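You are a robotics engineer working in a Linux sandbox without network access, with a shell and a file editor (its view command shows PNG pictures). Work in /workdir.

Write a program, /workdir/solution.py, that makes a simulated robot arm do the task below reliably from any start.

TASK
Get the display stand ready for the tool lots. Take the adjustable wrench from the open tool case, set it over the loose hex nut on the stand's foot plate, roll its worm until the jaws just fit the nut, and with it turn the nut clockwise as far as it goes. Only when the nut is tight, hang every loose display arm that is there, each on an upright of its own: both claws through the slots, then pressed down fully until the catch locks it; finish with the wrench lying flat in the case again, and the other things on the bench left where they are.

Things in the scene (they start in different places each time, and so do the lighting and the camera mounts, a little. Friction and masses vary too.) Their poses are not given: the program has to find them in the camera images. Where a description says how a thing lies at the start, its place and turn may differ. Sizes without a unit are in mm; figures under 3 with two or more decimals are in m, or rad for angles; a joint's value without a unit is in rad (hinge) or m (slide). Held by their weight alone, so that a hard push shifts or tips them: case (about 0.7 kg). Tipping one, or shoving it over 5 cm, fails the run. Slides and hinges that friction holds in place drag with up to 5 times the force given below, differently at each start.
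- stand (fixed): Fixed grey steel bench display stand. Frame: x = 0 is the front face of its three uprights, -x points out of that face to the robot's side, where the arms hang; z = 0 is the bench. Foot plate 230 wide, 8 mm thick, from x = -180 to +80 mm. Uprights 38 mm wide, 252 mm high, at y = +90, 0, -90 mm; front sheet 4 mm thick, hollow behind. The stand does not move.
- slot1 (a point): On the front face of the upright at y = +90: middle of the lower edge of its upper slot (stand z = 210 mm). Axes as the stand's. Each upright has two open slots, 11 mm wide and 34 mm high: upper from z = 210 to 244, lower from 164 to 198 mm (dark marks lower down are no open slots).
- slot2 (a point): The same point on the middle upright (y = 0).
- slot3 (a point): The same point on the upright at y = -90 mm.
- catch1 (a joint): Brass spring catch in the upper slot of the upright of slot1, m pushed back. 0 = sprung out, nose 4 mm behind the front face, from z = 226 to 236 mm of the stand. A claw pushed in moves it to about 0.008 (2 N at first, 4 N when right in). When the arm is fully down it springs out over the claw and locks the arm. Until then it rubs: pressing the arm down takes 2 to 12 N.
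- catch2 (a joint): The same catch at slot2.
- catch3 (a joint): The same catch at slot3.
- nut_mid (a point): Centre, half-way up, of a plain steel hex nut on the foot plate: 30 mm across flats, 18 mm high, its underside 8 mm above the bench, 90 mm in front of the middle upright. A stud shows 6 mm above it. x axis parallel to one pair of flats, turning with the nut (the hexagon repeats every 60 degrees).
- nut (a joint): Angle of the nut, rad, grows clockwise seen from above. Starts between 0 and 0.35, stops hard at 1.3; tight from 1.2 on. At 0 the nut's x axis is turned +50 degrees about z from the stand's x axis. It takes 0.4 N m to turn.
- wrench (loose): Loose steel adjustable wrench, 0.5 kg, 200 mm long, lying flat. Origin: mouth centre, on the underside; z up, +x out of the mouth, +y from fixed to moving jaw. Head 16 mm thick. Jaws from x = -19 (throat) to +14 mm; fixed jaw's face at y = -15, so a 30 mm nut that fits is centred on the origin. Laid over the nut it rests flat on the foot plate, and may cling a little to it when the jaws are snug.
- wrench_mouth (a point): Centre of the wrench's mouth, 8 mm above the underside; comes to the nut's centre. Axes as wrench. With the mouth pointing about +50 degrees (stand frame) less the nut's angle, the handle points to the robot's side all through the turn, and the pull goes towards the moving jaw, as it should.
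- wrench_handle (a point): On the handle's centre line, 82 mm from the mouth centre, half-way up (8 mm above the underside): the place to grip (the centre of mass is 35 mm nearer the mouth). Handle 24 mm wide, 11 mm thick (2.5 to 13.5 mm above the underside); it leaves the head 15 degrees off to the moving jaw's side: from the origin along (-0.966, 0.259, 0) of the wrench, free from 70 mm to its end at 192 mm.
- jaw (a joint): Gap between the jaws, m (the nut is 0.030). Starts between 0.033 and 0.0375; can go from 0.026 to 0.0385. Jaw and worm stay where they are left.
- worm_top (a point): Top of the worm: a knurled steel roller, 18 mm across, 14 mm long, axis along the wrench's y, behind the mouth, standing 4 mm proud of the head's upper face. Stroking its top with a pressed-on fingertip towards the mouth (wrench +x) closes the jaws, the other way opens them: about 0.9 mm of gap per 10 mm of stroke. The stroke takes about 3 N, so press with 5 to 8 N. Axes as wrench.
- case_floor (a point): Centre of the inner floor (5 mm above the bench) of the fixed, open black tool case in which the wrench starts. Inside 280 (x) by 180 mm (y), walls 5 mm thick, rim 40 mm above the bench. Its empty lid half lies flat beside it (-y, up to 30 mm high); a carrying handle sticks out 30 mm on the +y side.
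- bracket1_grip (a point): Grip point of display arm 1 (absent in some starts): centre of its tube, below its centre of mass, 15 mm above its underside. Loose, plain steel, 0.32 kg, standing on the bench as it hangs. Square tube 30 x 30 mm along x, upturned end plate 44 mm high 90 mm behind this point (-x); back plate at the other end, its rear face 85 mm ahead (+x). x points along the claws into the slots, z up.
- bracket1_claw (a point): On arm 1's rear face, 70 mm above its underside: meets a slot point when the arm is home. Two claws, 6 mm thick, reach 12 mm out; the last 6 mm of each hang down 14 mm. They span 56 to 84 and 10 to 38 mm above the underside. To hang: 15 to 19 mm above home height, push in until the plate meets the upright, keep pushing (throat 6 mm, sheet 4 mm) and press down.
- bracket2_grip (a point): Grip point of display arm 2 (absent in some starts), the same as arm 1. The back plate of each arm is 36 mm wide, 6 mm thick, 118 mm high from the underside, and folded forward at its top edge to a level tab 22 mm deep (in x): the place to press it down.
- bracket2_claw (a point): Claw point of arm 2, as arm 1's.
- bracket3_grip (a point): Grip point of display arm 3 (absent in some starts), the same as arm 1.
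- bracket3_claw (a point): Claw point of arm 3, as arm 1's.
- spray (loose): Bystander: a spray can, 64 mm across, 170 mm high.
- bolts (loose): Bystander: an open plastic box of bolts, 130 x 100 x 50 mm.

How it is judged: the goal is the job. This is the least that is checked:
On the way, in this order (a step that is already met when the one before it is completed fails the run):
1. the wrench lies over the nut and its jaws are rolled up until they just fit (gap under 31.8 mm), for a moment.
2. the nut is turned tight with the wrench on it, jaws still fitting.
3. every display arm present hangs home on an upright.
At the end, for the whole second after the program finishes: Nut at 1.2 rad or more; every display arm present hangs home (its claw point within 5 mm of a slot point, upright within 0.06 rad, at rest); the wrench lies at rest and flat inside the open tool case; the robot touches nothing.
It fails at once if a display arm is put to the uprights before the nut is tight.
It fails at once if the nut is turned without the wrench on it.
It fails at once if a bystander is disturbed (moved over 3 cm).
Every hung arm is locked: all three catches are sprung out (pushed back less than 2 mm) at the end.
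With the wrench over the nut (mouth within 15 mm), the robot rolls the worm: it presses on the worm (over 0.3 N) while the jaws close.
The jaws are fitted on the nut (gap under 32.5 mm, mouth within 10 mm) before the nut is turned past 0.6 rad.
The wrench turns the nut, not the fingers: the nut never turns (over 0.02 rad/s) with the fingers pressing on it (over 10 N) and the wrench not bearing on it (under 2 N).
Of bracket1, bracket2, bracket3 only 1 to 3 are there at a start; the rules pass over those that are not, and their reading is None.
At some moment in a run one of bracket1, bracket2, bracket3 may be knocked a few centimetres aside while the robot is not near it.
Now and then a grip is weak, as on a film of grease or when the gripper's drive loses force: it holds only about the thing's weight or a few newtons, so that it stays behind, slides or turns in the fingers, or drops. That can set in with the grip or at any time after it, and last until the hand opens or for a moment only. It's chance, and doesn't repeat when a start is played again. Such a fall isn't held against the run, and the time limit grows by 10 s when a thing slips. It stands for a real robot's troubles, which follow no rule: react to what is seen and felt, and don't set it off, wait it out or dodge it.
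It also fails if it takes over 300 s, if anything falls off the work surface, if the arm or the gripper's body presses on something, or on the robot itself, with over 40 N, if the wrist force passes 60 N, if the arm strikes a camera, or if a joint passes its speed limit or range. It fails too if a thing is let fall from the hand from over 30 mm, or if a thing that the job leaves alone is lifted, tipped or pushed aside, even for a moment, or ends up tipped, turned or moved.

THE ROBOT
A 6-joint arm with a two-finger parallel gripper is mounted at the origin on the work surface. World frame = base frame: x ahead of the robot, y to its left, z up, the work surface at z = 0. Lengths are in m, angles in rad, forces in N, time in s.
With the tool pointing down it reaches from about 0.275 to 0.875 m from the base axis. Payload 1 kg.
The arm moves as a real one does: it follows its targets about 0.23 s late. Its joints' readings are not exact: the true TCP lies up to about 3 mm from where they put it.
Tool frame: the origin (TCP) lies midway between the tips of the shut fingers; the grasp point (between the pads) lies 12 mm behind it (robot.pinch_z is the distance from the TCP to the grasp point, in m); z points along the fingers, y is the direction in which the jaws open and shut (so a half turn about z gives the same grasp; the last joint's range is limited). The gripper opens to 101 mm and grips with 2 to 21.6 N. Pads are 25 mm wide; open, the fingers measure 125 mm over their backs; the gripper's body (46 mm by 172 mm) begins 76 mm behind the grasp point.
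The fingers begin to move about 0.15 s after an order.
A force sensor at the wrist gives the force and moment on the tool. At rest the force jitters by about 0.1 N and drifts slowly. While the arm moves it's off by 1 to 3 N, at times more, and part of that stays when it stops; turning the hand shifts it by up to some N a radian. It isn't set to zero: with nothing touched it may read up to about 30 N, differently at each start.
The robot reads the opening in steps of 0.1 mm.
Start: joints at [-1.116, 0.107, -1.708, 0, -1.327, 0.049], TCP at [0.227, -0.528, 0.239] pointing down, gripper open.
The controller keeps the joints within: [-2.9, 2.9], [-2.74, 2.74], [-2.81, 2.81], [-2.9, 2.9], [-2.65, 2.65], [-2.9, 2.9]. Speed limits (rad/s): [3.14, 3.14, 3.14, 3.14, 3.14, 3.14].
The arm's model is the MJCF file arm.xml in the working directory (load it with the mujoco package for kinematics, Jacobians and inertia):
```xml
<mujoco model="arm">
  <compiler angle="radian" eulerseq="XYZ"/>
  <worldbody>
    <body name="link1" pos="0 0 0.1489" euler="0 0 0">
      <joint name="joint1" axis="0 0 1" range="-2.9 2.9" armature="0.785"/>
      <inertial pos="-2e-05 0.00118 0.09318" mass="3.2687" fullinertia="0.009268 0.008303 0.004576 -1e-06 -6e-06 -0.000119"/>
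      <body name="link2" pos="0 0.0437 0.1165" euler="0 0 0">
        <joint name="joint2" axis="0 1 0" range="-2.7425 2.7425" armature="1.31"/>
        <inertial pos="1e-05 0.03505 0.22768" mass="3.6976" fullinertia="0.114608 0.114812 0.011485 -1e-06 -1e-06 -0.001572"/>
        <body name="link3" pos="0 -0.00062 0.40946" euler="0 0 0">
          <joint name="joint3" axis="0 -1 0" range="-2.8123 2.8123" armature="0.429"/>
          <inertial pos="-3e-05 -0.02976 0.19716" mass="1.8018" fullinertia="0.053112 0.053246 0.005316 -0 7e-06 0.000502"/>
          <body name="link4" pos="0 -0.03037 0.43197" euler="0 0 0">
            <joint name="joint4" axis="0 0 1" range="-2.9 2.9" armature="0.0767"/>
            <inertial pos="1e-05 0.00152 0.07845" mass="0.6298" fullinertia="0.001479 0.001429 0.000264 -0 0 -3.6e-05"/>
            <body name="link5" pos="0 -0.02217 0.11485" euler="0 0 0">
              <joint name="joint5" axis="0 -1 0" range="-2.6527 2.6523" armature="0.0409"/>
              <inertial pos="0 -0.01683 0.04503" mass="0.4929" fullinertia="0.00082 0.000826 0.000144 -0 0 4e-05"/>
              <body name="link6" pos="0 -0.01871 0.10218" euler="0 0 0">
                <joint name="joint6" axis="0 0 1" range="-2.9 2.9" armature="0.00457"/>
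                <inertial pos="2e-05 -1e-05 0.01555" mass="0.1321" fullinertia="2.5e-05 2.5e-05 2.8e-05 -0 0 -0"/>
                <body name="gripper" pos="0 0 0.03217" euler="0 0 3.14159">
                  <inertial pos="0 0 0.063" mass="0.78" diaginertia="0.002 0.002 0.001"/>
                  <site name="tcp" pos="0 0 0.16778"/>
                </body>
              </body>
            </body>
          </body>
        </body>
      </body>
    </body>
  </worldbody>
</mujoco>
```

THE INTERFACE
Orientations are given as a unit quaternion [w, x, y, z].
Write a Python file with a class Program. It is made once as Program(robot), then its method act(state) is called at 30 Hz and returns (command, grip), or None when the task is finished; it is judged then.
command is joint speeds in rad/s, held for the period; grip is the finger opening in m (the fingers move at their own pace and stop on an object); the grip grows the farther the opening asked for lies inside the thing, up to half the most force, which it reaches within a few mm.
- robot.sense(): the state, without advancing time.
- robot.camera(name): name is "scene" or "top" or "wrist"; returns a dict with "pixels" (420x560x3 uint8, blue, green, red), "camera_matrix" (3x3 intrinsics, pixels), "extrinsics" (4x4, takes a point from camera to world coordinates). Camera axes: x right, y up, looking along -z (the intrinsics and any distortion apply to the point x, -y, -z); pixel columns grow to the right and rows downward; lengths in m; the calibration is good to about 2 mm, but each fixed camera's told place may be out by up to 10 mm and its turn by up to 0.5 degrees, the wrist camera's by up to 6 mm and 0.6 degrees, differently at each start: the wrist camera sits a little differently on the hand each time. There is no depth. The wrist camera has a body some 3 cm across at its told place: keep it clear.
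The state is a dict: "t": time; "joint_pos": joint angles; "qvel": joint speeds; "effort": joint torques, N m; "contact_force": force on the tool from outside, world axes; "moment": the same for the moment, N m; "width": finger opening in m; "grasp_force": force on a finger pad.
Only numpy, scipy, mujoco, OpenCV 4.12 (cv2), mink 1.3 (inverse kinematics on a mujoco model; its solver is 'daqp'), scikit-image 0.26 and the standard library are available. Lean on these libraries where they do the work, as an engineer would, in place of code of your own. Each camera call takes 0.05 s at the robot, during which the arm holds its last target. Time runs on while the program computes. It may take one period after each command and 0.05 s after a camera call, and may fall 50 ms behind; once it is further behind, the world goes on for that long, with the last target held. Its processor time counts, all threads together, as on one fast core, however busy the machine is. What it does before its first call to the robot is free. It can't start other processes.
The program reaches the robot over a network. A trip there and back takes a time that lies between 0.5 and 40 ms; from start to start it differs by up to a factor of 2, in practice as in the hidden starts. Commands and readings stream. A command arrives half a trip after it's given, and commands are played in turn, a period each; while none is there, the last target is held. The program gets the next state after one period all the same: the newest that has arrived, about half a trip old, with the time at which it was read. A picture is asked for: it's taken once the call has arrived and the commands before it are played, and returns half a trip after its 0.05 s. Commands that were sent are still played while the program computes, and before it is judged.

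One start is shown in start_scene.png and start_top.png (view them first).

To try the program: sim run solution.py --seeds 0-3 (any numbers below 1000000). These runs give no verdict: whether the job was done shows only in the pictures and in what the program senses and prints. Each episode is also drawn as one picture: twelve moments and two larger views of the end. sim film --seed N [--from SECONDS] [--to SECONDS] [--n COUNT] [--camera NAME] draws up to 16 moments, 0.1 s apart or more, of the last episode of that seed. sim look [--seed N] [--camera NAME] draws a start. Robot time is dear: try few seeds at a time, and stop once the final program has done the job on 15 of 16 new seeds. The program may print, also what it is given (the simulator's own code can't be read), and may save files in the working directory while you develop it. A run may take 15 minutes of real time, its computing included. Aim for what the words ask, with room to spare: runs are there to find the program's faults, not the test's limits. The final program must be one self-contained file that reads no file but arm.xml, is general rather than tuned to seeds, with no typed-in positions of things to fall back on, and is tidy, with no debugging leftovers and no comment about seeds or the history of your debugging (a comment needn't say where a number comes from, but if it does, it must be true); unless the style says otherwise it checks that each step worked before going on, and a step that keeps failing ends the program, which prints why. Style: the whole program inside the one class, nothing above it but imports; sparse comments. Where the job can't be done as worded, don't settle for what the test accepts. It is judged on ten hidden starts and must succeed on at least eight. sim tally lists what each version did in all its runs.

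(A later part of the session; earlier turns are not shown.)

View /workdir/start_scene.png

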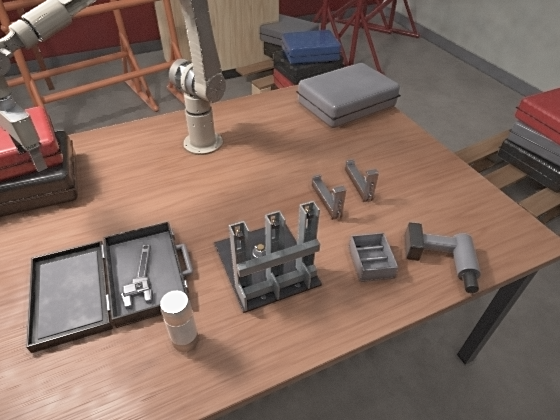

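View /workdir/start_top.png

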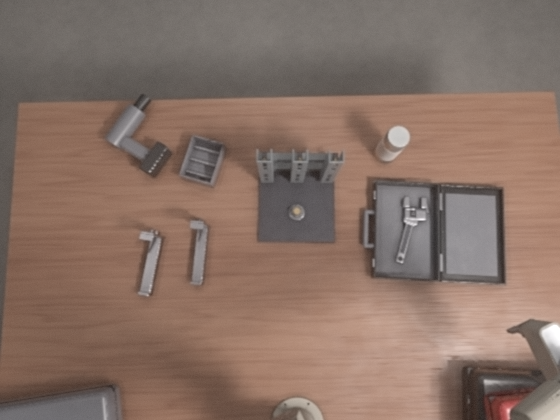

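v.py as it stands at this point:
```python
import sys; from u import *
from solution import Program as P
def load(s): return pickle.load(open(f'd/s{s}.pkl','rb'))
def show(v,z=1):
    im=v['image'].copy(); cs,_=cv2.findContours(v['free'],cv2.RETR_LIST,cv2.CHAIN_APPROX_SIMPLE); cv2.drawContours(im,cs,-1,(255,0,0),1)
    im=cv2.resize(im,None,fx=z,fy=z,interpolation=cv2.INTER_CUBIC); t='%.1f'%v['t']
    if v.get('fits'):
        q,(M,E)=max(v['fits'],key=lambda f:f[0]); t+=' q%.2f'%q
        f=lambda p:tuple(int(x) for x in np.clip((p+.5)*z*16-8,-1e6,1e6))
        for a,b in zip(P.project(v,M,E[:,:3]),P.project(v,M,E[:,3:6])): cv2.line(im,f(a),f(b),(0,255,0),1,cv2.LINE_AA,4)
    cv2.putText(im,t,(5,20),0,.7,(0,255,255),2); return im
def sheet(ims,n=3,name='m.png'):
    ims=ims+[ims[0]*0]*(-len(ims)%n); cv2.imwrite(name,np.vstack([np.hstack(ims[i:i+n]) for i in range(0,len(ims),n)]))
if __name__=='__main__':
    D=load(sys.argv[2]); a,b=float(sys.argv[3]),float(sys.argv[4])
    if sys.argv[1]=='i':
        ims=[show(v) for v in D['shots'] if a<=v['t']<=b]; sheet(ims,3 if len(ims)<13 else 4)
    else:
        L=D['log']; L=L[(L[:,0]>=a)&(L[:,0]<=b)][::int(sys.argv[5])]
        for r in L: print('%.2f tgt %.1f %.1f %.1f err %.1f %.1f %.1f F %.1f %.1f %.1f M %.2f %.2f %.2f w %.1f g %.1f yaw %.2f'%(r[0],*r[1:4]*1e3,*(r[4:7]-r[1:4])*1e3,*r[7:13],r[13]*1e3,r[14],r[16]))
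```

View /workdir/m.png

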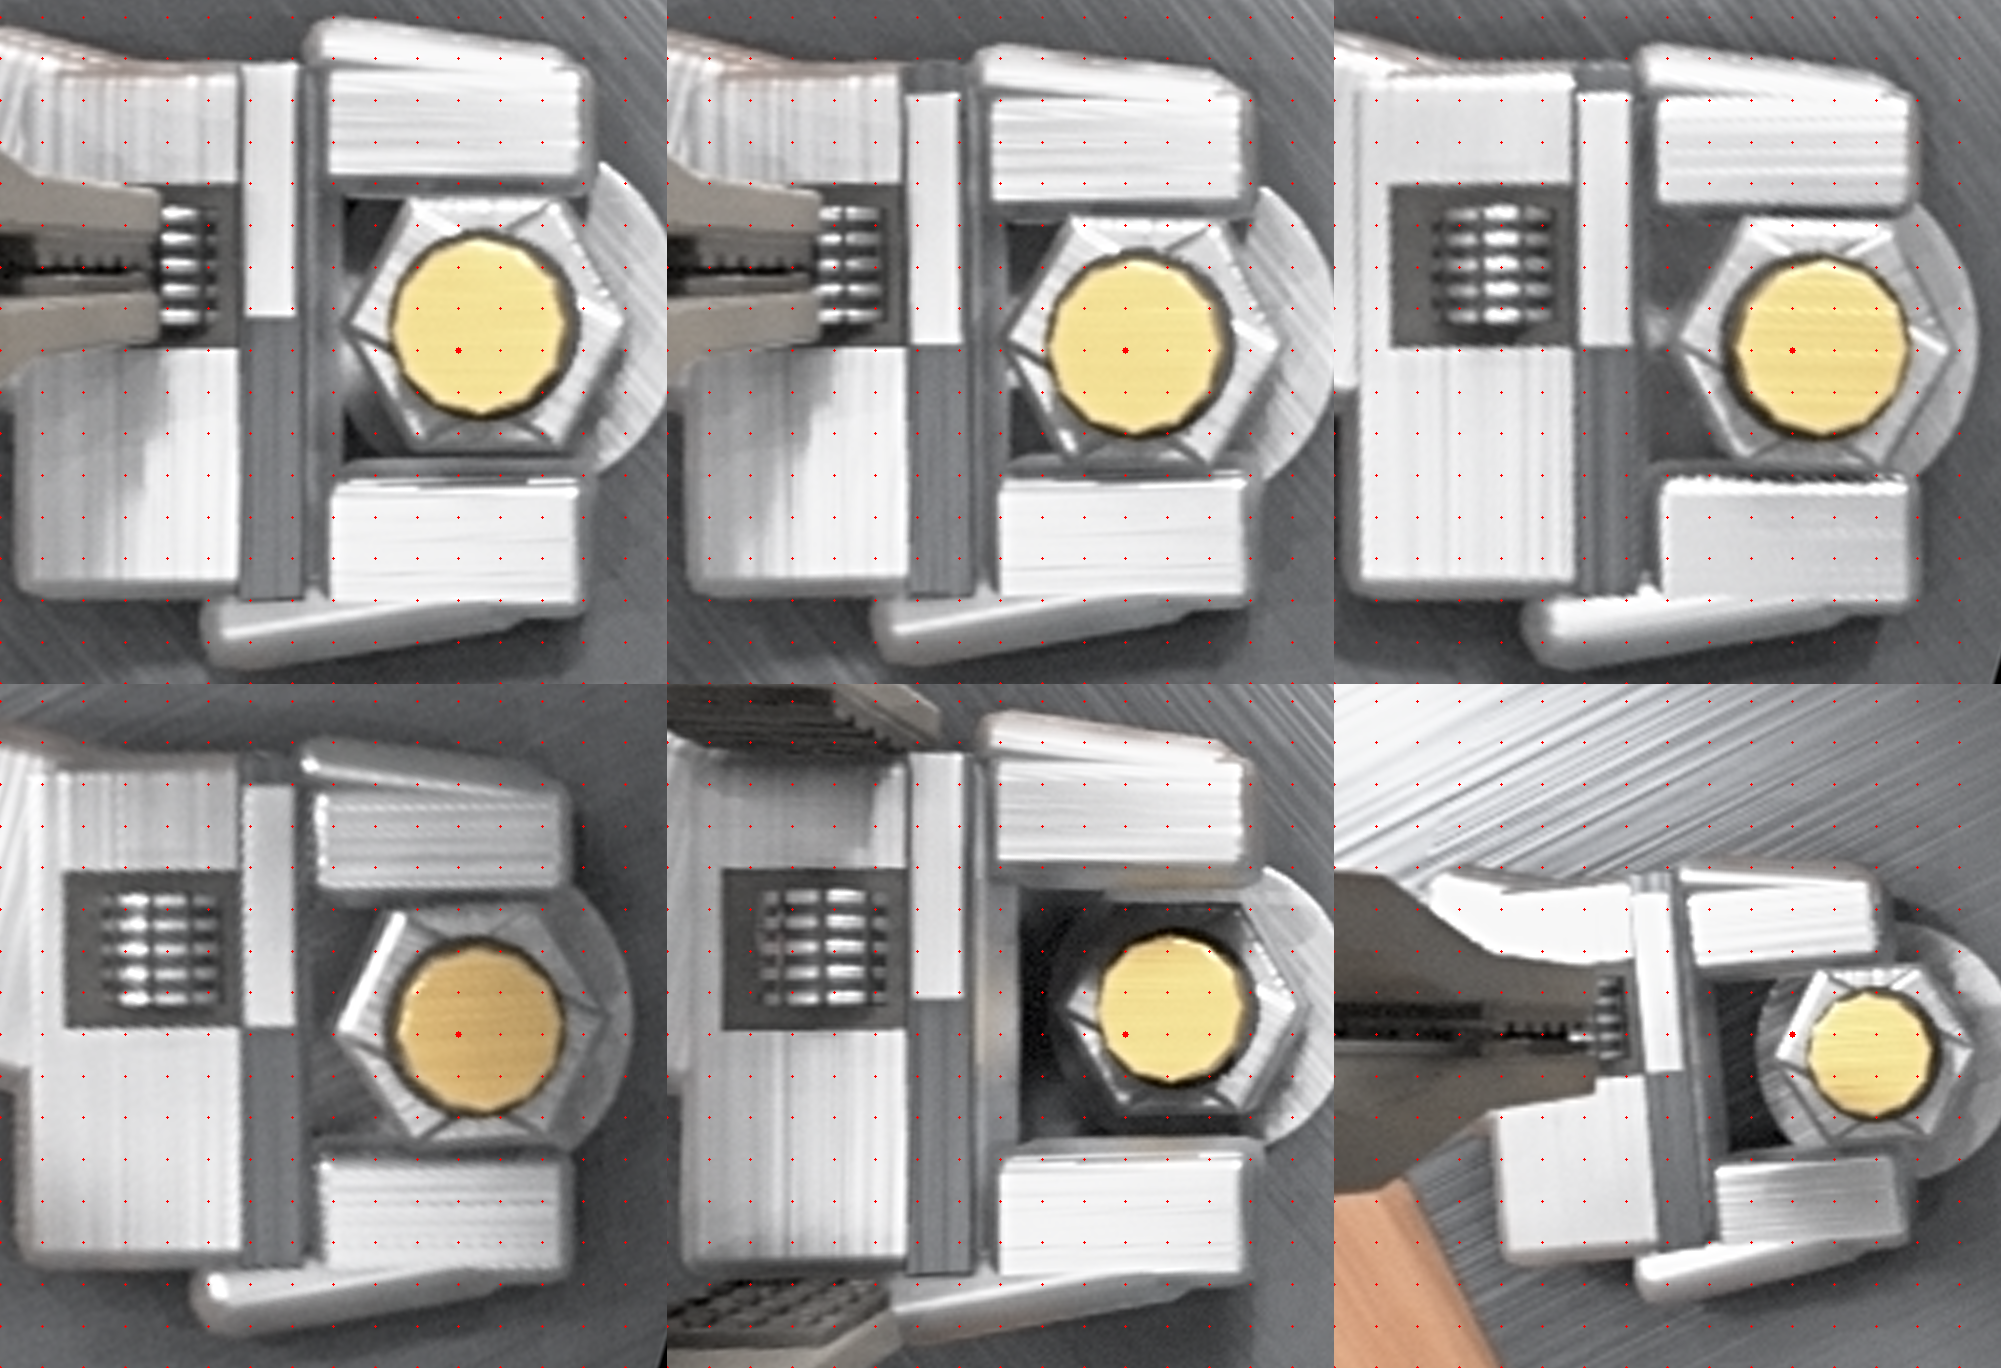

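```bash
cd /workdir; cat > t4.py <<'E'
from v import *
D=load(0); S=D['shots']; p=P.__new__(P); St=D['stand']
V=[min(S,key=lambda v:abs(v['t']-t)) for t in (46.9,51.8,53.4,13.4,68.7,20.6,18.3)]
G=[v['pose']@v['fits'][-1][1][0] for v in V]
names='hw hend cx cr wx0 wx1 wy0 wy1 rx1 rack rack2 tip fj mj hy0 hy1 hz wz hoff'.split()
p0=np.array([6.25,-161.3,-179,7.7,-49.8,-27.6,-.8,18.8,-20.9,-.4,29.8,12.5,-16.5,16.5,-28.8,32.4,13.7,16.2,0])
def wr(q,g):
    hw,hend,cx,cr,wx0,wx1,wy0,wy1,rx1,rack,rack2,tip,fj,mj,hy0,hy1,hz,wz,ho=q
    return np.vstack([p.flat(p.on_handle([(-74,hw+ho),(hend,hw+ho),(hend,-hw+ho),(-74,-hw+ho)]),hz,-1),p.flat(p.on_handle(p.circle(cx,ho,cr,8)),hz,-1),
     p.flat([(-28,wy1),(wx0,wy1),(wx0,wy0),(-28,wy0)],wz,-1,6),p.flat([(wx1,-26),(wx1,-4)],wz,1,6),
     p.flat([(-14,fj),(tip,fj),(tip,-27)],16,0,7),p.flat([(-14,mj+g),(tip,mj+g),(tip,27+g)],16,0,7),p.flat([(-50,hy0),(-30,hy0)],16,0,7),p.flat([(-46,hy1),(-30,hy1)],16,0,8),
     p.flat([(-26.5,rack+g),(-21.5,rack+g)],wz,1,1.7),p.flat([(-21.5,rack2+g),(-26.5,rack2+g)],wz,1,2.5),p.flat([(rx1,1+g),(rx1,26+g)],wz,1,8)])
_path=P.path; cache=[]
def fixed(q,g):
    k=[0]
    def path(points,pol=0,step=12.):
        rows=[]
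        for a,b in zip(points[:-1],points[1:]):
            if k[0]>=len(cache): cache.append(max(1,round(np.linalg.norm(np.subtract(a,b))/step)))
            w=np.linspace(a,b,cache[k[0]]+1)/1000; k[0]+=1; rows.append(np.c_[w[:-1],w[1:],np.full(len(w)-1,pol)])
        return np.vstack(rows)
    p.path=path; return wr(q,g)
loc=[np.linalg.inv(St)@g for g in G]
A=St@p.at(-.09,0,.008,p.yaw(loc[0])); B=p.level(G[3])@p.at(.0013,.0012); B[2,3]=.005+St[2,3]; C=St@p.at(-.09,0,.008,p.yaw(loc[4]))
def model(x):
    q=p0+x[:19]; y=x[19:]
    W=[A@p.at(y[0],0,0,y[1])]*3+[B@p.at(y[2],y[3],0,y[4]),C@p.at(y[5],0,0,y[6])]
    return [(np.linalg.inv(v['pose'])@w,fixed(q,g)) for v,w,g in zip(V,W,[0,0,0,3.4+y[7],0])]
sg=[1.5]*19; sg[11]=.05; sg[16]=.2; sg[17]=.2
x,q=p.fit(V[:5],model,sg+[.003,.03,.003,.003,.03,.003,.03,.5],(6,4,3,2.5,2.5))
print(q,{n:round(float(a),2) for n,a in zip(names,p0+x[:19])},x[19:])
ims=[]
for v,(M,E) in zip(V,model(x)):
    im=rect(dict(pixels=v['image'],camera_matrix=v['K'],extrinsics=np.linalg.inv(M)),(0,0,.016),0,(-.055,.025),(-.04,.042),.00012,.005)
    for e in E: cv2.line(im,*[(int((a[0]+.055)/.00012),int((.042-a[1])/.00012)) for a in (e[:3],e[3:6])],(0,255,0),1)
    ims.append(im)
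sheet(ims)
E
python t4.py
```

View /workdir/m.png

```text
0.9568627450980393 {'hw': 6.42, 'hend': -163.05, 'cx': -180.56, 'cr': 7.83, 'wx0': -50.04, 'wx1': -28.07, 'wy0': -0.35, 'wy1': 19.53, 'rx1': -21.05, 'rack': -0.09, 'rack2': 30.32, 'tip': 12.5, 'fj': -17.07, 'mj': 17.14, 'hy0': -28.27, 'hy1': 32.46, 'hz': 13.74, 'wz': 16.27, 'hoff': -0.5} [-0.0008  0.0152  0.0003 -0.0004  0.0051 -0.0008  0.0076  0.0315]
```

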